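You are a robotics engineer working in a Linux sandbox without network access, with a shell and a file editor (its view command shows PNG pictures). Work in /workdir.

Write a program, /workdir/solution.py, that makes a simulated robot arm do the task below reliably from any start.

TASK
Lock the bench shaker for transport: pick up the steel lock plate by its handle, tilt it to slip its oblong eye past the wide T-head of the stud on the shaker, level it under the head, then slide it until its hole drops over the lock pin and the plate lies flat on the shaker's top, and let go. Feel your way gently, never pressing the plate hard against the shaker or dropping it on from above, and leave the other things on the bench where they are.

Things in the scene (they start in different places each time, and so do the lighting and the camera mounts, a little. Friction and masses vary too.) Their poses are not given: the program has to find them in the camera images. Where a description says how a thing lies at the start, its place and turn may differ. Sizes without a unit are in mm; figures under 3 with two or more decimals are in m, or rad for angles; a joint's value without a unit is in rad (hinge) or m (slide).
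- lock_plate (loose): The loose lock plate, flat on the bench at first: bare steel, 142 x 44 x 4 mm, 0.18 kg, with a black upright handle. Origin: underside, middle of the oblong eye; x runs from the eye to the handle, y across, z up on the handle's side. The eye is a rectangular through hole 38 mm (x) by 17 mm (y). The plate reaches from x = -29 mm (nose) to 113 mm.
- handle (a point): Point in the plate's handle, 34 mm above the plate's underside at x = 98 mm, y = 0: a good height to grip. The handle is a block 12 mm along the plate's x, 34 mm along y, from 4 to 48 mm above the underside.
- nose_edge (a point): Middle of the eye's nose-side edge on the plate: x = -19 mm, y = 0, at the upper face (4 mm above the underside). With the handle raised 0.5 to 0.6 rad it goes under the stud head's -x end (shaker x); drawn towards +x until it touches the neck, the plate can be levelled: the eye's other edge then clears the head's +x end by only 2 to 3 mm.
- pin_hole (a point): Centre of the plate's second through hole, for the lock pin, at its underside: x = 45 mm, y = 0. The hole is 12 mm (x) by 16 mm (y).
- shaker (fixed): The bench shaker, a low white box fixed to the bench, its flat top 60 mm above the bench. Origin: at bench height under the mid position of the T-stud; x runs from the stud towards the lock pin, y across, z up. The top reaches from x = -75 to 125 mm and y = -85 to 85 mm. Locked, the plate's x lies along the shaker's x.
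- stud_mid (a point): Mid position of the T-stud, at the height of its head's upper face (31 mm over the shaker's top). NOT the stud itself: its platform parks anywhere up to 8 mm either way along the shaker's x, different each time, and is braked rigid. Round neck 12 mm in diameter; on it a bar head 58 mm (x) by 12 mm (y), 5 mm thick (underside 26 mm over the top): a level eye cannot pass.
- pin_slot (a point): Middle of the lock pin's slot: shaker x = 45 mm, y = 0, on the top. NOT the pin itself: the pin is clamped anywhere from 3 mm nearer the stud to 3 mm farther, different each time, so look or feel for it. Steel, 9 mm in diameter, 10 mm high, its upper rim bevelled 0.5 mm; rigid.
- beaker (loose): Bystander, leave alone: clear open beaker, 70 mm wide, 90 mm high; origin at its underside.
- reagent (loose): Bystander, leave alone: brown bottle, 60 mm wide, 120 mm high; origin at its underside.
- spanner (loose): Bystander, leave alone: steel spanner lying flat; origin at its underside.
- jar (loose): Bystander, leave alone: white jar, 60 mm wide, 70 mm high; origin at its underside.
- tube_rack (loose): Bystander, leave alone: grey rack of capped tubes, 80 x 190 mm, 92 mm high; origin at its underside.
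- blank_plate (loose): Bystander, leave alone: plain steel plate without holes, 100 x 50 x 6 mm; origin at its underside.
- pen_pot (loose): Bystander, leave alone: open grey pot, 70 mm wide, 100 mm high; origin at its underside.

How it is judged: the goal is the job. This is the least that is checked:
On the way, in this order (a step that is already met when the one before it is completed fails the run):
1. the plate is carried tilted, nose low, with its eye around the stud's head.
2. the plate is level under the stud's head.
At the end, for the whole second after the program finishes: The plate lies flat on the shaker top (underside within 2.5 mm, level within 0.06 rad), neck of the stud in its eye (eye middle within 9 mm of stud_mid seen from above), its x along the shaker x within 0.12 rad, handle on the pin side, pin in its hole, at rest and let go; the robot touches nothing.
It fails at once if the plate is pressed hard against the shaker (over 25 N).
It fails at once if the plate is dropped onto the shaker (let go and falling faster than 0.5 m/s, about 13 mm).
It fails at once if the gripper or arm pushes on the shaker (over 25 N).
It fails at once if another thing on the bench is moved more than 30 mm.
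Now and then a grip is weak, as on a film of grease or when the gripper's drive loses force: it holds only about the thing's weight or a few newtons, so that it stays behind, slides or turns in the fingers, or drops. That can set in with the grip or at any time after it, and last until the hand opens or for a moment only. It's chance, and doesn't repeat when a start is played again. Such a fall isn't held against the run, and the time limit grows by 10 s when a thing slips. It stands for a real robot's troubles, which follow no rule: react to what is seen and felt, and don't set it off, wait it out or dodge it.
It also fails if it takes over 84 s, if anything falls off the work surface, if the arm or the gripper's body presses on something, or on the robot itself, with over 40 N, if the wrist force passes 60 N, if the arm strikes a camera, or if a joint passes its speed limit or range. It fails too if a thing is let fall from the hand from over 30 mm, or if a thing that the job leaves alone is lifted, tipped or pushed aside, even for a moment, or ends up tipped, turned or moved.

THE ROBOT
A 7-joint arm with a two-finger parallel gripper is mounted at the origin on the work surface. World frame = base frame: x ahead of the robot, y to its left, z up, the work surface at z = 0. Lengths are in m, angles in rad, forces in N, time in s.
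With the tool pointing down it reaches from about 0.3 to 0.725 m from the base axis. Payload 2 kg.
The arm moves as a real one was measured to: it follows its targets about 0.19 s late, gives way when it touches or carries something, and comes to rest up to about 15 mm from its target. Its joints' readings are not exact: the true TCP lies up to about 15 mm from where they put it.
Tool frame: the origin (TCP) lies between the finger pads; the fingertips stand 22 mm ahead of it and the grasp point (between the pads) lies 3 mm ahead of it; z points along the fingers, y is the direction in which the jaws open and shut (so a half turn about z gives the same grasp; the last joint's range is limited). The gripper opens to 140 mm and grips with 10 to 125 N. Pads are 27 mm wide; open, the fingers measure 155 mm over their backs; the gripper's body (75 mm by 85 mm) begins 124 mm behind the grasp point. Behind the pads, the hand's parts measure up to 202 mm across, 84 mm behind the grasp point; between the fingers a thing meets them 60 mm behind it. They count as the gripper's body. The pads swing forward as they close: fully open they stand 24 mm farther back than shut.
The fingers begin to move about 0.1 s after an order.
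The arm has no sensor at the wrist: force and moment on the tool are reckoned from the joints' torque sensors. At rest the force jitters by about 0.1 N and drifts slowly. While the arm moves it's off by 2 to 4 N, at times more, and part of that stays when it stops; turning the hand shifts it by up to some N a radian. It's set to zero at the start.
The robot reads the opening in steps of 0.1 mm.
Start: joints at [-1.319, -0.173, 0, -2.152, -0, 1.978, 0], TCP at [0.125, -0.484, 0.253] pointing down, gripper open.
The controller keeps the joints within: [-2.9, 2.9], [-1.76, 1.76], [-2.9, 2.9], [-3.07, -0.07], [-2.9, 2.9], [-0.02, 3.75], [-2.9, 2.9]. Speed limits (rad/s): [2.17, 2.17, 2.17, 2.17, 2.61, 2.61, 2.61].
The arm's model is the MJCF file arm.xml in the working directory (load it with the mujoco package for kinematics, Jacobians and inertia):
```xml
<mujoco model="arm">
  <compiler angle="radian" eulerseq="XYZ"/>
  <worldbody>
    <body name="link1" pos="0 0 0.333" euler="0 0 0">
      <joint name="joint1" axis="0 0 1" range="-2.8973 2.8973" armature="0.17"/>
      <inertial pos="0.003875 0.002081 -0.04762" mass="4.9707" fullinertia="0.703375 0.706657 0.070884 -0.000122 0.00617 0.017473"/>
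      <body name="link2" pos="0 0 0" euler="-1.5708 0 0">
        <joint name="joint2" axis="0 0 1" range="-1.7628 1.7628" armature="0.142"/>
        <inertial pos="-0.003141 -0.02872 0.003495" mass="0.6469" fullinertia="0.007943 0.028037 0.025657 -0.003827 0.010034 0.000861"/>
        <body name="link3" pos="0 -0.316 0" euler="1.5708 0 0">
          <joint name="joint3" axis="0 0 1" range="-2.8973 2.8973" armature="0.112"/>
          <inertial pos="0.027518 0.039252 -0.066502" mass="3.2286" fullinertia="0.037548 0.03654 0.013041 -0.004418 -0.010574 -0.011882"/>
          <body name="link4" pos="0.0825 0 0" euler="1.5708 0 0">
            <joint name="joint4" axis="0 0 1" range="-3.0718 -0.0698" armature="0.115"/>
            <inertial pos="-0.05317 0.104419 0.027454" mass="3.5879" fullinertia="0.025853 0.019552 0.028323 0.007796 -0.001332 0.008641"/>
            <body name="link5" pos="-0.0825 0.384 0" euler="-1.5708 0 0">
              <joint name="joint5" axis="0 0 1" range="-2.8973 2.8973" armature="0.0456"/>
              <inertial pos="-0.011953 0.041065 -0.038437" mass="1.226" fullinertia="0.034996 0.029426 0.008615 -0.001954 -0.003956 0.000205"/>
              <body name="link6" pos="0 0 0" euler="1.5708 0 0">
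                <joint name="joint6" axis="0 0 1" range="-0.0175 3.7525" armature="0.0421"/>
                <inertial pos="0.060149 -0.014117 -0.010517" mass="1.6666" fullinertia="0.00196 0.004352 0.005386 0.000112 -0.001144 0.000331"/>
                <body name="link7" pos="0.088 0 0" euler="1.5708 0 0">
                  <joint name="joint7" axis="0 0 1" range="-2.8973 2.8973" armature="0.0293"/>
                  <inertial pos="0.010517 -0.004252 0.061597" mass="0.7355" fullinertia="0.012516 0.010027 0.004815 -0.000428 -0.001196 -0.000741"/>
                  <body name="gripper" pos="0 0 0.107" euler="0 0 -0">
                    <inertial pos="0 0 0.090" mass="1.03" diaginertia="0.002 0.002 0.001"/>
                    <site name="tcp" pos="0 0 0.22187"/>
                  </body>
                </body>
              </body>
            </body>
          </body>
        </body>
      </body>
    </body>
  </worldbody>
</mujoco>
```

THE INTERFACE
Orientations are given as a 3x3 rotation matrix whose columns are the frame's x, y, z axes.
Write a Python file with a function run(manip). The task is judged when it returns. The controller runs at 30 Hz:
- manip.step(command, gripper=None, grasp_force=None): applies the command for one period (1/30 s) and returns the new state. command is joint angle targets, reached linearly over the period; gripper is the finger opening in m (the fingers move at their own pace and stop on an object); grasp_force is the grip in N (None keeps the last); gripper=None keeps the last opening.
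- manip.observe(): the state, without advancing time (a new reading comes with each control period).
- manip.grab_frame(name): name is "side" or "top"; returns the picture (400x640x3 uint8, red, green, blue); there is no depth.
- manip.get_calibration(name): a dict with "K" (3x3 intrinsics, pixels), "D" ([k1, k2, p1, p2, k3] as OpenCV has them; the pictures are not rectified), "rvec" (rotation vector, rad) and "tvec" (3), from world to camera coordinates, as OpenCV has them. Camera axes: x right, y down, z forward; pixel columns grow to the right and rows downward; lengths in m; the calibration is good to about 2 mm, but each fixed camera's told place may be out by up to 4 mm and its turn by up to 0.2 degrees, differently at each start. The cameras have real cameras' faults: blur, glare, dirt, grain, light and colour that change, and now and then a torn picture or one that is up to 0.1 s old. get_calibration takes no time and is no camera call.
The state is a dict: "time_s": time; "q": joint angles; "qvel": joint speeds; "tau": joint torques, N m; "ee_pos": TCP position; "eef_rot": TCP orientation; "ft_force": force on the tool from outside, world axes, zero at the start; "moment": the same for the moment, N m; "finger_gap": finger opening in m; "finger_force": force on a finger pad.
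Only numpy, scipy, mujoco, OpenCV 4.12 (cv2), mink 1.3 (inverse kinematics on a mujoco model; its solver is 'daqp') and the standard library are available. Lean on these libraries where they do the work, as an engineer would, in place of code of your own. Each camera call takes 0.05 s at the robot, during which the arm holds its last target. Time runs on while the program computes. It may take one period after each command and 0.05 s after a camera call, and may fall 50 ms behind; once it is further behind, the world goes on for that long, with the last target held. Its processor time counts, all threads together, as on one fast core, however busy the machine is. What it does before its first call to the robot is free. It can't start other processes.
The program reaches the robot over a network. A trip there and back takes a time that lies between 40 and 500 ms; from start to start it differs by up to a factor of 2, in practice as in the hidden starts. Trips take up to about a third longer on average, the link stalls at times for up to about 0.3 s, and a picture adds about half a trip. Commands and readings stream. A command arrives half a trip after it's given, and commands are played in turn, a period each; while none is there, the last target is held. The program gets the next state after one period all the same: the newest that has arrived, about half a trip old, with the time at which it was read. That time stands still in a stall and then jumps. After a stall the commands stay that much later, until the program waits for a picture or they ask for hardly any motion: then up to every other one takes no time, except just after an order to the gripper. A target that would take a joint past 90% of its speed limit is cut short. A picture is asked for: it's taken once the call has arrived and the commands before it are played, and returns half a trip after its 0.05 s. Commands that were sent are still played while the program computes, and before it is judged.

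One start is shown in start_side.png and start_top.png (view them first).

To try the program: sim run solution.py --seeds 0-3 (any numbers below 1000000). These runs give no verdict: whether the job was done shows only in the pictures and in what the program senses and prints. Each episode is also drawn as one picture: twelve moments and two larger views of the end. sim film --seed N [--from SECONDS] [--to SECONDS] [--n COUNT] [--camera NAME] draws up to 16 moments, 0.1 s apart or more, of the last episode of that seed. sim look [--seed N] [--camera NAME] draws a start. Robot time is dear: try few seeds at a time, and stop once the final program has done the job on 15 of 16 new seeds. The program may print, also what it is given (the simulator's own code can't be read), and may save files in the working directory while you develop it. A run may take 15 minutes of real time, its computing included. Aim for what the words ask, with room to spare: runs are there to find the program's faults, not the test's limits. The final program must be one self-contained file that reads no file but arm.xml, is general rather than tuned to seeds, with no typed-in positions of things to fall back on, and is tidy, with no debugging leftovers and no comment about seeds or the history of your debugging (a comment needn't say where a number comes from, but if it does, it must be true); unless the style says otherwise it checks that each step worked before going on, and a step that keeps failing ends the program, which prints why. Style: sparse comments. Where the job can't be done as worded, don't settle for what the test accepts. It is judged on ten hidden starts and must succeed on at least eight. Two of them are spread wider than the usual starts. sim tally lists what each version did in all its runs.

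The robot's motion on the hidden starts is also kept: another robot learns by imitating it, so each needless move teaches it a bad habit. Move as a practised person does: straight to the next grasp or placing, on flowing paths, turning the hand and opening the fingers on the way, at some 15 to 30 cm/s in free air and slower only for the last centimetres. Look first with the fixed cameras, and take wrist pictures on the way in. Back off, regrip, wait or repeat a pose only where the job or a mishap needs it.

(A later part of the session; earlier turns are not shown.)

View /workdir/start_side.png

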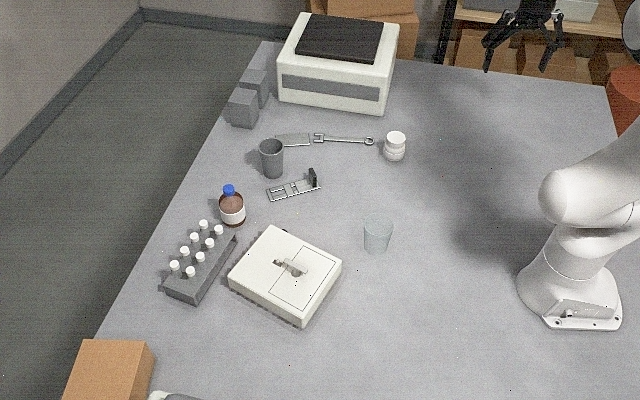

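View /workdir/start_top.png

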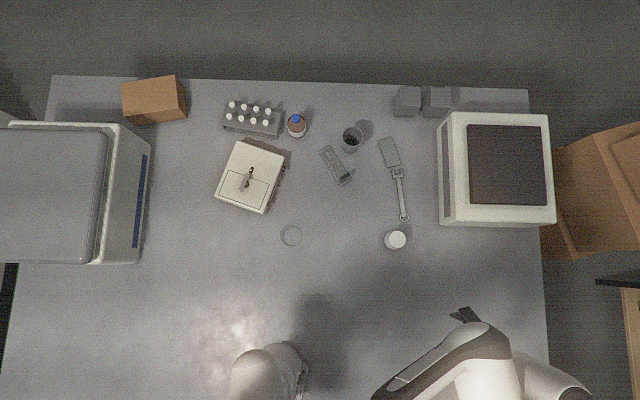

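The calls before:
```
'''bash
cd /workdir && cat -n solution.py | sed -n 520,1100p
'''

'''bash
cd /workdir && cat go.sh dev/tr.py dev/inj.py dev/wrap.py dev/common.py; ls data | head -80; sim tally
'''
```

```text
   520	    def jacobian(self, point):
   521	        J = np.zeros((6, 7))
   522	        mujoco.mj_jac(self.model, self.config.data, J[:3], J[3:], np.array(point), self.model.body("gripper").id)
   523	        return J
   524	
   525	    def step(self, T, contact=None):
   526	        """One period towards T. `contact` is (point, axes): the point is held back along these axes."""
   527	        q = self.solve(T, self.q)
   528	        speed = (q - self.q) / DT
   529	        data = self.config.data
   530	        J = self.jacobian(data.body("gripper").xpos)
   531	        stiffness = self.JOINT_STIFFNESS + (J.T * self.FLANGE_STIFFNESS) @ J
   532	        damping = self.JOINT_DAMPING + (J.T * self.FLANGE_DAMPING) @ J
   533	        torque = np.zeros(7)
   534	        mujoco.mj_makeM(self.model, data)
   535	        mujoco.mj_mulM(self.model, data, torque, np.clip((speed - self.speed) / DT, -3, 3))
   536	        torque += damping @ speed + self.BIAS + np.r_[self.HAND_WEIGHT * UP, np.cross(T[:3, :3] @ self.HAND_MOMENT, UP)] @ J
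   537	        if self.load is not None:
   538	            torque += self.jacobian(apply(T, self.load))[2] * PLATE_WEIGHT
   539	
   540	        error = self.history[-min(round(self.lag / DT), len(self.history))] - self.state["q"] - self.READING_OFFSET
   541	        if contact is not None:
   542	            point, axes = contact
   543	            J = self.jacobian(point)[:3]
   544	            give = np.linalg.solve(stiffness, J.T @ axes.T)
   545	            error = error - give @ np.linalg.solve(axes @ J @ give, axes @ J @ error)
   546	        self.heading += 0.5 * (np.clip(speed / 0.005 + error / self.CLOSE_ENOUGH, -1, 1) - self.heading)
   547	        torque += self.FRICTION * self.heading
   548	
   549	        self.q, self.speed, self.previous, self.target = q, speed, self.target, T
   550	        self.history.append(q)
   551	        command = q - self.READING_OFFSET + np.linalg.solve(stiffness, torque)
   552	        self.state = self.manip.step(np.clip(command, *(self.model.jnt_range + (-0.04, 0.04)).T), self.opening, GRIP_FORCE)
   553	
   554	    def brake(self):
   555	        move = inv(self.previous) @ self.target
   556	        for share in np.linspace(0.85, 0, 7):
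   557	            self.step(self.target @ part_of(move, share))
   558	
   559	    def give_way(self):
   560	        start, move = self.target, inv(self.target) @ self.tcp
   561	        for t in np.arange(1, 12 + self.lag / DT) * DT:
   562	            self.step(start @ part_of(move, ease(t, 0, 0.35)))
   563	
   564	    def photograph(self, names):
   565	        """Pictures from the named cameras. The time they take tells the link's delay."""
   566	        frames, times = [], []
   567	        for name in names:
   568	            frames.append(self.manip.grab_frame(name))
   569	            self.state = self.manip.observe()
   570	            times.append(self.state["time_s"])
   571	        if len(names) > 4:
   572	            self.lag = float(np.clip((np.median(np.diff(times)) - 0.05) / 1.5 + 0.07, 0.1, 0.75))
   573	        self.history += [self.q] * 25
   574	        return frames
   575	
   576	
   577	# ---------------------------------------------------------------- the job
   578	
   579	# Places of the plate's nose edge are given in the stud's frame: at the stud's foot, x towards the pin.
   580	TILT = 0.56
   581	HOVER = np.array([-39, 0, 45]) * MM
   582	ENTRY_HEIGHT = 19 * MM
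   583	CORNER = np.array([-6, 0, 26]) * MM     # where the neck meets the head
   584	PRESS = np.array([8, 0, 10]) * MM       # aimed past the corner: 3 to 4 N each way
   585	CLEAR_HEIGHT = 0.14
   586	GRIP_FORCE = 100.0
   587	FORCE_LIMIT = 16.0
   588	HANDLE_WIDTH = 12 * MM
   589	WRIST_RANGE = 2.8
   590	LAST_START = 66.0
   591	
   592	
   593	class Job:
   594	    def __init__(self, manip):
   595	        self.arm = Arm(manip)
   596	        self.cameras = {name: Camera(manip.get_calibration(name)) for name in ("side", "top")}
   597	        self.stud = self.stud_offset = self.tall_things = self.empty = self.home = None
   598	        self.grasp = self.held = None   # TCP in the plate's frame: as planned, and as last measured
   599	        self.holding = False
   600	        self.threading = "free"  # of the stud, or "hooked" on its head, or "under" it
   601	        self.recent = deque([self.arm.state], maxlen=4)
   602	        self.free_force = None  # force reading with nothing touched
   603	
   604	    # ---- seeing
   605	
   606	    def pictures(self, count):
   607	        names = list(self.cameras)
   608	        frames = self.arm.photograph(names * count)
   609	        return {name: merge(frames[i::len(names)]) for i, name in enumerate(names)}
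   610	
   611	    def viewer(self, images, hidden):
   612	        def view_of(name, T, reach):
   613	            return View(self.cameras[name], images[name], PLATE, T, reach, hidden, empty=self.empty[name],
   614	                        shiny=[apply(self.stud, part) for part in HEAD])
   615	        return view_of
   616	
   617	    def survey(self):
   618	        for _ in range(3):
   619	            images = self.pictures(3)
   620	            try:
   621	                self.stud, self.stud_offset = locate_stud(self.cameras, images)
   622	            except Setback as trouble:
   623	                print(trouble)
   624	                continue
   625	            match, self.home = locate_flat_plate(self.cameras, images)
   626	            if match > 0.4:
   627	                self.tall_things = locate_tall_things(self.cameras, images)
   628	                self.empty = {name: paint_out(camera, images[name], self.home) for name, camera in self.cameras.items()}
   629	                return self.home
   630	        raise Setback("cannot find the shaker and the plate")
   631	
   632	    def sight(self):
   633	        """Measures how the plate sits in the hand, against the stud."""
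   634	        for count in (1, 3):
   635	            images = self.pictures(count)
   636	            tcp = self.arm.tcp
   637	            self.check(firm=True)
   638	            view_of = self.viewer(images, [apply(tcp, part) for part in HAND])
   639	            T, (side, top) = track_plate(view_of, tcp @ inv(self.held), 4 * MM, 0.012)
   640	            print("DBG sight", round(self.arm.state["time_s"], 1), round(side.match(T), 2), round(top.match(T), 2), np.round(1e3 * (apply(inv(self.stud) @ T, NOSE) - self.felt(NOSE)), 1), np.round(rotvec_of(self.held @ inv(tcp) @ T), 3))
   641	            if side.match(T) > 0.5 and top.match(T) > 0.3:
   642	                break
   643	        if side.match(T) < 0.35:
   644	            raise Setback("the plate does not sit in the hand as it should")
   645	        self.held = inv(T) @ tcp
   646	
   647	    def looks_locked(self, expected):
   648	        view_of = self.viewer(self.pictures(1), [apply(self.arm.tcp, part) for part in HAND] + [apply(self.stud, HEAD[1])])
   649	        T, (side, top) = track_plate(view_of, expected, 2 * MM, 0.02)
   650	        print("DBG final", round(side.match(T), 2), round(top.match(T), 2), np.round(1e3 * apply(inv(self.stud) @ T, HOLE), 1), np.round(rotvec_of(inv(self.stud) @ T), 3), self.stud_offset)
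   651	        return side.match(T) > 0.35 and self.is_locked(T)
   652	
   653	    def is_locked(self, plate):
   654	        T = inv(self.stud) @ plate
   655	        off = apply(T, HOLE) - HOLE + (self.stud_offset, 0, 0)
   656	        return np.all(np.abs(off) < np.array([8, 5, 5]) * MM) and np.all(np.abs(rotvec_of(T)) < (0.12, 0.07, 0.12))
   657	
   658	    def look_for_plate(self):
   659	        """Draws the arm back out of both cameras' way and finds the plate."""
   660	        bearing = np.arctan2(self.stud[1, 3], self.stud[0, 3]) + 0.15
   661	        wrist = np.clip(wrist_angle(self.arm.target), -2.5, 2.5)
   662	        self.travel(pose(rotvec=bearing * UP) @ pose((0.33, 0, 0.26), -wrist * UP) @ pose(rotvec=(np.pi, 0, 0)))
   663	        self.hold(0.2)
   664	        for _ in range(2):
   665	            match, plate = self.find_fallen(self.pictures(3))
   666	            print("DBG fallen", match, plate is not None and (np.round(1e3 * (inv(self.stud) @ plate)[:3, 3]), np.round(rotvec_of(inv(self.stud) @ plate), 2)))
   667	            if match > 0.55:
   668	                return plate
   669	        raise Setback("cannot find the plate lying handle up")
   670	
   671	    def find_fallen(self, images):
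   672	        changes = {name: (images[name] + 20) / (self.empty[name] + 20) for name in images}
   673	        search = self.cameras, changes, self.viewer(images, [apply(self.stud, HEAD[1])])
   674	        flat = locate_fallen_plate(*search, WORK_AREA, [(0, 0)])
   675	        if flat[0] > 0.7:
   676	            return flat
   677	        x, y, _ = apply(self.stud, HOLE)
   678	        slants = [(0, -0.25), (0, 0.2), (0, 0.4), (0, -0.5), (0.5, 0), (-0.5, 0), (0.4, 0.3), (-0.4, 0.3)]
   679	        return max(flat, locate_fallen_plate(*search, (x - 0.2, x + 0.2, y - 0.2, y + 0.2), slants), key=lambda f: f[0])
   680	
   681	    # ---- feeling
   682	
   683	    def felt(self, point):
   684	        """Where a point of the held plate is, in the stud's frame."""
   685	        return apply(inv(self.stud) @ self.arm.tcp @ inv(self.held), point)
   686	
   687	    def aimed(self, point):
   688	        return apply(inv(self.stud) @ self.arm.target @ inv(self.held), point)
   689	
   690	    def check(self, firm):
   691	        """Raises if the plate is gone, the force is high or, where it must be `firm`, the grip is weak."""
   692	        self.recent.append(self.arm.state)
   693	        if self.holding and self.arm.state["finger_gap"] < 4 * MM:
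   694	            self.holding, self.arm.load = False, None
   695	            raise Lost("the plate is not between the fingers")
   696	        if self.free_force is not None and min(norm(s["ft_force"] - self.free_force) for s in self.recent) > FORCE_LIMIT:
   697	            raise Blocked("met too much force")
   698	        if firm and max(s["finger_force"] for s in self.recent) < 0.7 * GRIP_FORCE:
   699	            raise Setback("the grip has weakened")
   700	
   701	    def zero_force(self):
   702	        self.free_force = np.median([s["ft_force"] for s in self.recent], 0)
   703	
   704	    # ---- moving
   705	
   706	    def step(self, T, contact=None, firm=False):
   707	        self.arm.step(T, contact)
   708	        self.check(firm)
   709	
   710	    def follow(self, path, duration, **watch):
   711	        for t in np.arange(1, np.ceil(duration / DT) + 1) * DT:
   712	            self.step(path(t), **watch)
   713	
   714	    def hold(self, duration, **watch):
   715	        self.follow(lambda t: self.arm.target, duration, **watch)
   716	
   717	    def settle(self, **watch):
   718	        """Holds until fresh readings show the arm at rest."""
   719	        self.hold(self.arm.lag, **watch)
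   720	        for _ in range(30):
   721	            before = self.arm.state["time_s"]
   722	            self.step(self.arm.target, **watch)
   723	            if self.arm.state["time_s"] > before and np.abs(self.arm.state["qvel"]).max() < 0.015:
   724	                break
   725	
   726	    def hand_for(self, point, where, tilt):
   727	        """TCP pose that puts a point of the held plate at `where` in the stud's frame."""
   728	        return self.stud @ pose(where, (0, -tilt, 0)) @ pose(-point) @ self.held
   729	
   730	    def travel(self, goal, **watch):
   731	        """One flowing move: up until clear of the things on the bench, across while turning, and down."""
   732	        self.zero_force()
   733	        start = self.arm.target
   734	        corners = apply(inv(self.held), PLATE_CORNERS) if self.holding else np.array([[0, 0, 22 * MM]])
   735	
   736	        def bottom(T):
   737	            return apply(T, corners)[:, 2].min()
   738	
   739	        across = goal[:3, 3] - start[:3, 3]
   740	        swing = np.arctan2(goal[1, 3], goal[0, 3]) - np.arctan2(start[1, 3], start[0, 3])
   741	        twist = wrist_angle(goal) - wrist_angle(start)
   742	        turn = (swing - twist) * UP
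   743	        lean = rotvec_of(goal @ inv(pose(rotvec=turn) @ start))
   744	        rise, drop = (max(CLEAR_HEIGHT - bottom(T), 0) for T in (start, goal))
   745	        t_rise, t_drop = 0.4 + 2.2 * np.sqrt(rise), 0.55 + 2.5 * np.sqrt(drop)
   746	        t_across = 0.7 + max(norm(across[:2]) / 0.29, (abs(twist) + 1.4 * norm(lean)) / 1.4, norm(lean) / 0.55, 0.2)
   747	        t0 = 0.55 * t_rise * (rise > 0)
   748	        t1 = t0 + t_across - 0.45 * t_drop
   749	
   750	        def path(t):
   751	            u = ease(t, t0, t_across)
   752	            T = pose(rotvec=lean * u) @ pose(rotvec=turn * u) @ start
   753	            T[:3, 3] = start[:3, 3] + across * u
   754	            T[2, 3] += (bottom(start) + rise * ease(t, 0, t_rise) + (bottom(goal) + drop - bottom(start) - rise) * u
   755	                        - drop * ease(t, t1, t_drop) - bottom(T))
   756	            return T
   757	
   758	        self.follow(path, t1 + t_drop if drop else t0 + t_across, **watch)
   759	
   760	    def glide(self, goal, duration, **watch):
   761	        start = self.arm.target
   762	        self.follow(lambda t: start @ part_of(inv(start) @ goal, ease(t, 0, duration)), duration, **watch)
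   763	
   764	    def steer(self, point, legs, tilt, turn_time=(0, 0.5), **watch):
   765	        """Takes a point of the plate through places (place, start, duration), the legs overlapping in time."""
   766	        start = inv(self.stud) @ self.arm.target @ inv(self.held)
   767	        places = np.array([apply(start, point)] + [leg[0] for leg in legs])
   768	        turn = rotvec_of(start @ pose(rotvec=(0, tilt, 0)))
   769	
   770	        def path(t):
   771	            where = places[0] + np.array([ease(t, *leg[1:]) for leg in legs]) @ np.diff(places, axis=0)
   772	            return (self.stud @ pose(where, turn * (1 - ease(t, *turn_time)))
   773	                    @ pose(rotvec=(0, -tilt, 0)) @ pose(-point) @ self.held)
   774	
   775	        self.follow(path, max(sum(turn_time), *(sum(leg[1:]) for leg in legs)), **watch)
   776	
   777	    # ---- the steps
   778	
   779	    def choose_grasp(self, plate):
   780	        """Sets how the handle is held (across its broad faces) and returns the opening for the way in."""
   781	        spots = [np.abs(apply(inv(plate), c)[:2] - (0.098, 0)) for c in self.tall_things]
   782	        crowded = any(norm(np.maximum(p - (0.06, 0.02), 0)) < 0.048 and norm(p) > 0.05 for p in spots)
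   783	        options = []
   784	        for turn in (np.pi / 2, -np.pi / 2):
   785	            self.held = pose((98 * MM, 0, (49 if crowded else 43) * MM), turn * UP) @ pose(rotvec=(np.pi, 0, 0))
   786	            pick = wrist_angle(plate @ self.held)
   787	            q = np.array([0.3, 0.4, 0, -1.7, 0, 2.1, np.clip(wrist_angle(self.stud @ self.held), -2.7, 2.7)])
   788	            for tilt in np.linspace(0, TILT, 8):
   789	                q = self.arm.solve(self.hand_for(NOSE, CORNER, tilt), q, 1e-4)
   790	            strain = max(abs(pick) - WRIST_RANGE, 0) + 5 * max(abs(q[6]) - WRIST_RANGE + 0.04, 0)
   791	            options.append((strain, abs(pick - q[6]) + 0.5 * abs(pick - self.arm.q[6]), turn, self.held))
   792	        self.held = self.grasp = min(options)[3]
   793	        return HANDLE_WIDTH + (24 if crowded else 42) * MM
   794	
   795	    def approach(self, plate):
   796	        self.threading = threading_of(inv(self.stud) @ plate)
   797	        self.arm.opening = self.choose_grasp(plate)
   798	        if self.threading == "free" and plate[2, 2] > 0.99 and abs(plate[2, 3]) < 6 * MM:
   799	            self.home = plate
   800	        grasp = plate @ self.held
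   801	        wrist = wrist_angle(grasp)
   802	        grasp = grasp @ pose(rotvec=(np.clip(wrist, -WRIST_RANGE, WRIST_RANGE) - wrist) * UP)   # the jaws turn the plate the rest
   803	        if plate[2, 2] > 0.97:
   804	            self.travel(grasp)
   805	        else:
   806	            self.travel(grasp @ pose(-40 * MM * UP))
   807	            self.glide(grasp, 0.8)
   808	
   809	    def move_fingers(self, opening, duration, goal):
   810	        start, pose_now = self.arm.opening, self.arm.target
   811	        for t in np.arange(1, np.ceil(duration / DT) + 1) * DT:
   812	            self.arm.opening = start + (opening - start) * min(t / duration, 1)
   813	            self.step(pose_now @ part_of(inv(pose_now) @ goal, ease(t, 0, duration)))
   814	
   815	    def grip(self):
   816	        self.move_fingers(0.0, 0.45, self.arm.target)
   817	        for _ in range(45):
   818	            self.step(self.arm.target)
   819	            if self.arm.state["finger_force"] > 0.8 * GRIP_FORCE or self.arm.state["finger_gap"] < 2 * MM:
   820	                break
   821	        self.holding, self.arm.load = True, apply(inv(self.held), PLATE_CENTRE)
   822	        self.check(firm=True)
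   823	        print("DBG grip", round(self.arm.state["time_s"], 1), self.threading, round(self.arm.state["finger_gap"], 4), round(self.held[2, 3], 3), round(self.arm.q[6], 2))
   824	
   825	    def let_go(self):
   826	        self.holding, self.arm.load, self.free_force = False, None, None
   827	        self.arm.opening = HANDLE_WIDTH
   828	        self.move_fingers(HANDLE_WIDTH + 24 * MM, 0.45, self.arm.tcp)
   829	
   830	    def in_corner(self, tilt):
   831	        """Whether both the neck and the head have stopped the nose edge short of its aim. If only one
   832	        has, the plate may have shifted in the fingers, and it is drawn once more towards the other."""
   833	        for last in (False, True):
   834	            self.settle()
   835	            felt = self.felt(NOSE)
   836	            stopped = (self.aimed(NOSE) - felt > 4 * MM)[[0, 2]]
   837	            print("DBG draw", round(self.arm.state["time_s"], 1), np.round(felt * 1e3, 1), round(self.arm.q[6], 2))
   838	            if np.any(felt[[0, 2]] < CORNER[[0, 2]] - 14 * MM) or not stopped.any():
   839	                break
   840	            if stopped.all():
   841	                self.anchor(tilt)
   842	                return True
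   843	            if not last:
   844	                self.steer(NOSE, [(self.aimed(NOSE) + 12 * MM * np.insert(~stopped, 1, False), 0, 0.9)], tilt)
   845	        return False
   846	
   847	    def anchor(self, tilt):
   848	        """Corrects the hold on the plate, given that its nose edge is in the corner."""
   849	        off = self.felt(NOSE) - CORNER + (4 * MM * np.sin(tilt), 0, 0)
   850	        self.held = pose(pose(rotvec=(0, tilt, 0))[:3, :3] @ (off * [1, 0, 1])) @ self.held
   851	
   852	    def hook(self):
   853	        """From above the head: the eye goes down around its end, then the nose is drawn in under it."""
   854	        aim = CORNER + PRESS
   855	        for aside in (0, 0, 2.5 * MM, -2.5 * MM):
   856	            self.hold(0.3, firm=True)
   857	            self.sight()
   858	            self.zero_force()
   859	            self.threading = "hooked"
   860	            self.steer(NOSE, [((HOVER[0], aside, self.aimed(NOSE)[2]), 0, 0.5), ((HOVER[0], aside, ENTRY_HEIGHT), 0.2, 1.0),
   861	                              ((-13 * MM, aside, ENTRY_HEIGHT), 0.9, 0.9), ((aim[0], 0, ENTRY_HEIGHT), 1.35, 1.0),
   862	                              (aim, 1.8, 1.0)], TILT)
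   863	            if self.in_corner(TILT):
   864	                return
   865	            print("The eye missed the head.")
   866	            self.unhook()
   867	        raise Setback("the eye does not go over the head")
   868	
   869	    def unhook(self):
   870	        if self.aimed(FAR_EDGE)[2] - self.aimed(NOSE)[2] < 14 * MM:
   871	            self.steer(NOSE, [(self.aimed(NOSE), 0, 1.8)], TILT, (0, 1.8))
   872	        if self.aimed(NOSE)[0] > HOVER[0] + 4 * MM:
   873	            self.steer(NOSE, [((self.aimed(NOSE)[0], 0, ENTRY_HEIGHT + 2 * MM), 0, 0.5),
   874	                              ((HOVER[0], 0, ENTRY_HEIGHT + 2 * MM), 0.1, 1.0)], TILT)
   875	        self.steer(NOSE, [(HOVER, 0, 0.7)], TILT)
   876	        self.threading = "free"
   877	
   878	    def regain_corner(self):
   879	        """Back to the corner, with a plate that was gripped on the stud."""
   880	        self.zero_force()
   881	        aim = CORNER + 1.2 * PRESS
   882	        x, _, z = self.aimed(NOSE)
   883	        clear = (min(x, -11 * MM), 0, 21 * MM)
   884	        if self.threading == "hooked":
   885	            self.steer(NOSE, [(clear, 0.2, 1.0), ((aim[0], 0, clear[2]), 1.0, 1.5), (aim, 2.0, 1.0)], TILT, (0, 1.2))
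   886	        else:
   887	            self.steer(NOSE, [((x, 0, max(z, 22 * MM)), 0, 0.8), ((x, 0, aim[2]), 1.0, 1.2), (aim, 1.5, 1.4)], 0, (0.3, 1.2))
   888	        if not self.in_corner(TILT if self.threading == "hooked" else 0):
   889	            raise Setback("the nose does not meet the neck and the head")
   890	
   891	    def level(self):
   892	        """Lowers the handle while the nose edge stays pressed into the corner."""
   893	        contact = apply(self.stud, CORNER), self.stud[:3, [0, 2]].T
   894	        self.steer(NOSE, [(CORNER + PRESS, 0, 0.6)], 0, (0, 2.2), contact=contact)
   895	        self.settle(contact=contact)
   896	        print("DBG level", round(self.arm.state["time_s"], 1), np.round(self.felt(NOSE) * 1e3, 1), np.round(self.felt(FAR_EDGE) * 1e3, 1))
   897	        if self.felt(FAR_EDGE)[2] - self.felt(NOSE)[2] > -2 * MM:
   898	            raise Setback("the plate does not come level")
   899	        self.threading = "under"
   900	        self.anchor(0)
   901	
   902	    def seat(self):
   903	        """From the corner: lays the plate on the pin and slides it until the hole drops over."""
   904	        slot = HOLE[0] - self.stud_offset
   905	        x, height = min(self.felt(HOLE)[0] - MM, slot + 7 * MM), 3.5 * MM
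   906	        self.steer(HOLE, [((x, 0, 13 * MM), 0, 0.9), ((x, 0, height), 0.5, 0.9)], 0, firm=True)
   907	        contact = apply(self.stud, (x, 0, height)), UP[None]
   908	        on_pin = None
   909	        for t in itertools.count(DT, DT):
   910	            x -= 0.01 * ease(t, 0, 0.3) * DT
   911	            self.step(self.hand_for(HOLE, np.array([x, 0, height]), 0), contact, firm=True)
   912	            if t > self.arm.lag:
   913	                z = self.felt(HOLE)[2]
   914	                on_pin = z if on_pin is None else on_pin
   915	                if z < max(7 * MM, on_pin - 3 * MM):
   916	                    break
   917	            if x < slot - 10 * MM - 0.01 * (self.arm.lag + 0.6):
   918	                raise Setback("the hole does not find the pin")
   919	        print("DBG drop", round(self.arm.state["time_s"], 1), np.round(self.felt(HOLE) * 1e3, 1), round(x * 1e3, 1), round(slot * 1e3, 1), round(on_pin * 1e3, 1))
   920	        x = self.felt(HOLE)[0]
   921	        self.steer(HOLE, [((x, 0, height), 0, 0.35), ((x, 0, -4 * MM), 0, 0.8)], 0)
   922	        self.settle()
   923	        print("DBG down", round(self.arm.state["time_s"], 1), np.round(self.felt(HOLE) * 1e3, 1))
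   924	        if self.felt(HOLE)[2] > max(5 * MM, on_pin - 3 * MM):
   925	            raise Setback("the plate does not go down over the pin")
   926	
   927	    def lock(self):
   928	        """Locks the gripped plate from wherever it is, lets go, and tells whether it looks right."""
   929	        if self.threading == "free":
   930	            self.travel(self.hand_for(NOSE, HOVER, TILT), firm=True)
   931	            self.hook()
   932	        else:
   933	            self.regain_corner()
   934	        if self.threading == "hooked":
   935	            self.level()
   936	        self.seat()
   937	        plate = self.arm.tcp @ inv(self.held)
   938	        self.let_go()
   939	        self.glide(pose(0.07 * UP) @ self.arm.target, 0.9)
   940	        self.hold(0.1)
   941	        return self.looks_locked(plate)
   942	
   943	    def put_down(self):
   944	        """Rests the plate and opens the hand around its handle, for a fresh grip."""
   945	        if self.threading == "hooked":
   946	            self.unhook()
   947	        if self.threading == "under":
   948	            rest = self.hand_for(NOSE, np.array([min(self.felt(NOSE)[0], -8 * MM), 0, 12 * MM]), 0)
   949	        else:
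   950	            beside_stud = self.stud @ pose((-self.stud_offset - 10 * MM, -50 * MM, 0))
   951	            now = self.arm.target
   952	            rest = min((T @ self.held for T in (self.home, beside_stud)), key=lambda T: norm((T - now)[:2, 3]))
   953	            if norm((rest - now)[:2, 3]) > 20 * MM or norm(rotvec_of(inv(rest) @ now)) > 0.3:
   954	                self.travel(pose(20 * MM * UP) @ rest)
   955	            elif now[2, 3] > rest[2, 3] + 30 * MM:
   956	                self.glide(pose(20 * MM * UP) @ rest, 0.3 + 2.5 * np.sqrt(now[2, 3] - rest[2, 3]))
   957	        self.glide(pose(-3 * MM * UP) @ rest, 0.9)
   958	        self.settle()
   959	        self.let_go()
   960	        plate, self.held = rest @ inv(self.held), self.grasp
   961	        self.glide(pose(-5 * MM * UP * (self.threading == "under")) @ plate @ self.held, 0.4)
   962	
   963	    def recover(self, trouble):
   964	        """Stops and, if the plate is still held, puts it down. True if the open hand is then around the handle."""
   965	        for first in (True, False):
   966	            print(f"Setback: {trouble}.", "DBG", round(self.arm.state["time_s"], 1))
   967	            self.arm.brake()
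   968	            if isinstance(trouble, Blocked):
   969	                self.arm.give_way()
   970	            if not (self.holding and first):
   971	                break
   972	            try:
   973	                self.put_down()
   974	                return True
   975	            except Setback as more:
   976	                trouble = more
   977	        if self.holding:
   978	            self.let_go()
   979	        return False
   980	
   981	    def run(self):
   982	        plate, at_handle = self.survey(), False
   983	        for _ in range(6):
   984	            try:
   985	                if not at_handle:
   986	                    self.approach(plate)
   987	                self.grip()
   988	                if self.lock():
   989	                    return
   990	                print("The plate does not look locked.")
   991	                at_handle = False
   992	            except Setback as trouble:
   993	                at_handle = self.recover(trouble)
   994	            if not at_handle:
   995	                plate = self.look_for_plate()
   996	                if self.is_locked(plate):
   997	                    return
   998	            if self.arm.state["time_s"] > LAST_START:
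   999	                break
  1000	        raise Setback("the plate is still not locked after several tries")
  1001	
  1002	
  1003	def threading_of(T):
  1004	    """How a plate at T, in the stud's frame, is caught on the stud."""
  1005	    nose, far = apply(T, [NOSE, FAR_EDGE])
  1006	    neck = apply(inv(T), (0, 0, min(nose[2], far[2])))
  1007	    if nose[2] > 31 * MM or abs(neck[0]) > 24 * MM or abs(neck[1]) > 12 * MM:
  1008	        return "free"
  1009	    return "hooked" if far[2] > 26 * MM else "under"
  1010	
  1011	
  1012	def wrist_angle(T):
  1013	    """The last joint's angle for a pose with the tool near upright."""
  1014	    return wrap(np.arctan2(T[1, 3], T[0, 3]) - yaw_of(T))
  1015	
  1016	
  1017	def run(manip):
  1018	    try:
  1019	        Job(manip).run()
  1020	        print("The shaker is locked.")
  1021	    except Setback as trouble:
  1022	        print(f"Giving up: {trouble}.")
```

```text
cat solution.py $2 dev/wrap.py > dev/logged.py; sim run dev/logged.py --seeds $1 | grep -v -e drawn -e printed: | sed 's/np.float64//g; s/peaks (.*limit)://' | cut -c1-170
from show import *
d=load(sys.argv[1]); S=d['stud']; a,b=map(float,sys.argv[2:4]); st=int(sys.argv[4]) if len(sys.argv)>4 else 1
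PT=NOSE if len(sys.argv)>5 else HOLE
m=mujoco.MjModel.from_xml_path('arm.xml');dd=mujoco.MjData(m)
def fk(q):
    dd.qpos[:]=q+Arm.READING_OFFSET; mujoco.mj_kinematics(m,dd); T=np.eye(4); T[:3,:3]=dd.site_xmat[0].reshape(3,3); T[:3,3]=dd.site_xpos[0]; return T
np.set_printoptions(precision=1,floatmode='fixed')
for l in [l for l in d['L'] if a<l['time_s']<b][::st]:
    R=inv(S)@l['ref']@inv(l['held']); P=inv(S)@fk(l['q'])@inv(l['held'])
    print('%.2f'%l['time_s'],apply(R,PT)*1e3,apply(P,PT)*1e3,np.round(rotvec_of(P)*1e3).astype(int),'F',l['ft_force']@S[:3,:3],'M',l['moment']@S[:3,:3],'g %.1f %.1f %.0f'%(l['g']*1e3,l['finger_gap']*1e3,l['finger_force']))

_ostep=Arm.step
_K={521785:('weak',35),522850:('weak',80),508010:('miss',.006),518996:('miss',-.005)}
def _plan(m): return _K[int(abs(m.cal['side']['tvec'][0])*1e6)]
def _dstep(self,T,contact=None):
    _ostep(self,T,contact); m=self.manip; kind,n=_plan(m)
    if kind=='weak':
        if not hasattr(self,'t0') and m.job.holding: self.t0=len(m.L); self.done=False
        if hasattr(self,'t0') and not self.done and len(m.L)>self.t0+n:
            self.state=dict(self.state,finger_force=15.); self.done=self.opening>.012
Arm.step=_dstep
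_os=Job.sight
def _sight(self):
    _os(self); kind,n=_plan(self.arm.manip)
    if kind=='miss' and not hasattr(self,'did'): self.did=1; self.held=pose((0,n,0))@self.held
Job.sight=_sight

import pickle as _pk, time as _tm, traceback as _tb
_run=run
class _Log:
    def __init__(s,m): s.m=m; s.L=[]; s.F=[]; s.cal={c:m.get_calibration(c) for c in('side','top')}; s.job=None
    def get_calibration(s,n): return s.m.get_calibration(n)
    def observe(s): return s.m.observe()
    def grab_frame(s,n):
        f=s.m.grab_frame(n); j=s.job; s.F.append(dict(name=n,img=f,s=s.m.observe(),i=len(s.L),held=getattr(j,'held',None))); return f
    def step(s,c,g=None,f=None):
        r=s.m.step(c,g,f); j=s.job
        s.L.append(dict(r,cmd=np.array(c),g=g,ref=j.arm.target,qref=j.arm.q,held=j.held,lag=j.arm.lag,load=j.arm.load)); return r
_init=Job.__init__
def _i(self,m): m.job=self; _init(self,m)
Job.__init__=_i
def run(manip):
    l=_Log(manip)
    try: _run(l)
    except Exception: print(_tb.format_exc())
    finally:
        key=int(abs(l.cal['side']['tvec'][0])*1e6); print('key',key)
        _pk.dump(dict(L=l.L,F=l.F,cal=l.cal,stud=getattr(l.job,'stud',None)),open('data/run_%d.pkl'%key,'wb'))
import pickle,glob,cv2,numpy as np
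SEED={521001:0,530347:1,530409:2,507298:3}
for i,k in enumerate([507633,522197,507647,516297,527427,532673,525163,513669,535658,518089,522583,527789,521941,527920,530787,506644,518996,521785,522850,508010]): SEED[k]=i+4
def caps():
    r={}
    for f in glob.glob('/workdir/data/cap*.pkl'):
        k=int(f[:-4].split('_')[-1])
        r[SEED.get(k,k)]=pickle.load(open(f,'rb'))
    return dict(sorted(r.items()))
def grid(ims,n):
    ims=list(ims)
    while len(ims)%n: ims.append(np.zeros_like(ims[0]))
    return np.vstack([np.hstack(ims[i:i+n]) for i in range(0,len(ims),n)])
def plot(series,path,w=1500,h=190):
    cols=[(0,0,255),(0,160,0),(255,0,0),(0,170,220),(200,0,200),(160,160,0),(0,0,0)]
    out=[]
    for name,t,y in series:
        y=np.asarray(y,float).reshape(len(t),-1); t=np.asarray(t); im=np.full((h,w,3),255,'u1')
        lo,hi=np.nanmin(y),np.nanmax(y); hi+=1e-9
        X=60+(t-t[0])/(t[-1]-t[0])*(w-70); f=lambda v:h-15-(v-lo)/(hi-lo)*(h-30)
        for k in range(int(t[0])+1,int(t[-1])+1):
            x=int(60+(k-t[0])/(t[-1]-t[0])*(w-70)); cv2.line(im,(x,0),(x,h),(230,230,230)); cv2.putText(im,str(k),(x,h-2),0,.35,(0,0,0))
        for v in np.linspace(lo,hi,5): cv2.putText(im,'%.3g'%v,(0,int(f(v))),0,.4,(0,0,0)); cv2.line(im,(55,int(f(v))),(w,int(f(v))),(230,230,230))
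        if lo<0<hi: cv2.line(im,(55,int(f(0))),(w,int(f(0))),(150,150,150))
        for j in range(y.shape[1]):
            ok=np.isfinite(y[:,j]); cv2.polylines(im,[np.stack([X,f(y[:,j])],1)[ok].astype('i4')],False,cols[j%7],1,cv2.LINE_AA)
        cv2.putText(im,name,(70,14),0,.5,(0,0,0)); out.append(im)
    cv2.imwrite(path,np.vstack(out))
calib.pkl
cap_0_507298.pkl
cap_10_525163.pkl
cap_11_513669.pkl
cap_12_535658.pkl
cap_13_518089.pkl
cap_14_522583.pkl
cap_15_527789.pkl
cap_16_521941.pkl
cap_17_527920.pkl
cap_18_530787.pkl
cap_19_506644.pkl
cap_1_530409.pkl
cap_20_518996.pkl
cap_21_521785.pkl
cap_22_508010.pkl
cap_23_522850.pkl
cap_2_530347.pkl
cap_3_521001.pkl
cap_4_522197.pkl
cap_5_516297.pkl
cap_6_507633.pkl
cap_7_507647.pkl
cap_8_527427.pkl
cap_9_532673.pkl
coarse.pkl
id_521001.pkl
id_530347.pkl
run_506644.pkl
run_507298.pkl
run_507633.pkl
run_507647.pkl
run_508010.pkl
run_513669.pkl
run_516297.pkl
run_518089.pkl
run_518996.pkl
run_521001.pkl
run_521785.pkl
run_521941.pkl
run_522197.pkl
run_522583.pkl
run_522850.pkl
run_525163.pkl
run_527427.pkl
run_527789.pkl
run_527920.pkl
run_530347.pkl
run_530409.pkl
run_530787.pkl
run_532673.pkl
run_535658.pkl
version 1, dev/cap.py: 4 runs, on seeds 0-3; peak wrist force 0 N, highest fall 0 mm, largest shift of a thing to be left alone 0 mm
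version 2, dev/cap.py: 20 runs, on seeds 4-23; peak wrist force 0 N, highest fall 0 mm, largest shift of a thing to be left alone 0 mm
version 3, dev/armid.py: 2 runs, on seeds 0-1; peak wrist force 1 N, highest fall 0 mm, largest shift of a thing to be left alone 0 mm
version 4, dev/logged.py: 2 runs, on seeds 0,3; peak wrist force 7 N, highest fall 0 mm, largest shift of a thing to be left alone 0 mm
version 5, dev/logged.py: 6 runs, on seeds 3-8; peak wrist force 9 N, highest fall 1 mm, largest shift of a thing to be left alone 0 mm
version 6, dev/logged.py: 8 runs, on seeds 0-2,9-13; peak wrist force 60 N, highest fall 4 mm, largest shift of a thing to be left alone 1 mm
version 7, dev/logged.py: 8 runs, on seeds 2,9,12,14-18; peak wrist force 8 N, highest fall 0 mm, largest shift of a thing to be left alone 0 mm
version 8, dev/logged.py: 8 runs, on seeds 4-11; peak wrist force 12 N, highest fall 114 mm, largest shift of a thing to be left alone 20 mm
version 9, dev/logged.py: 9 runs, on seeds 12-20; peak wrist force 10 N, highest fall 21 mm, largest shift of a thing to be left alone 0 mm
version 10, dev/logged.py: 4 runs, on seeds 20-23; peak wrist force 21 N, highest fall 0 mm, largest shift of a thing to be left alone 0 mm
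The program as it stands hasn't run.
```

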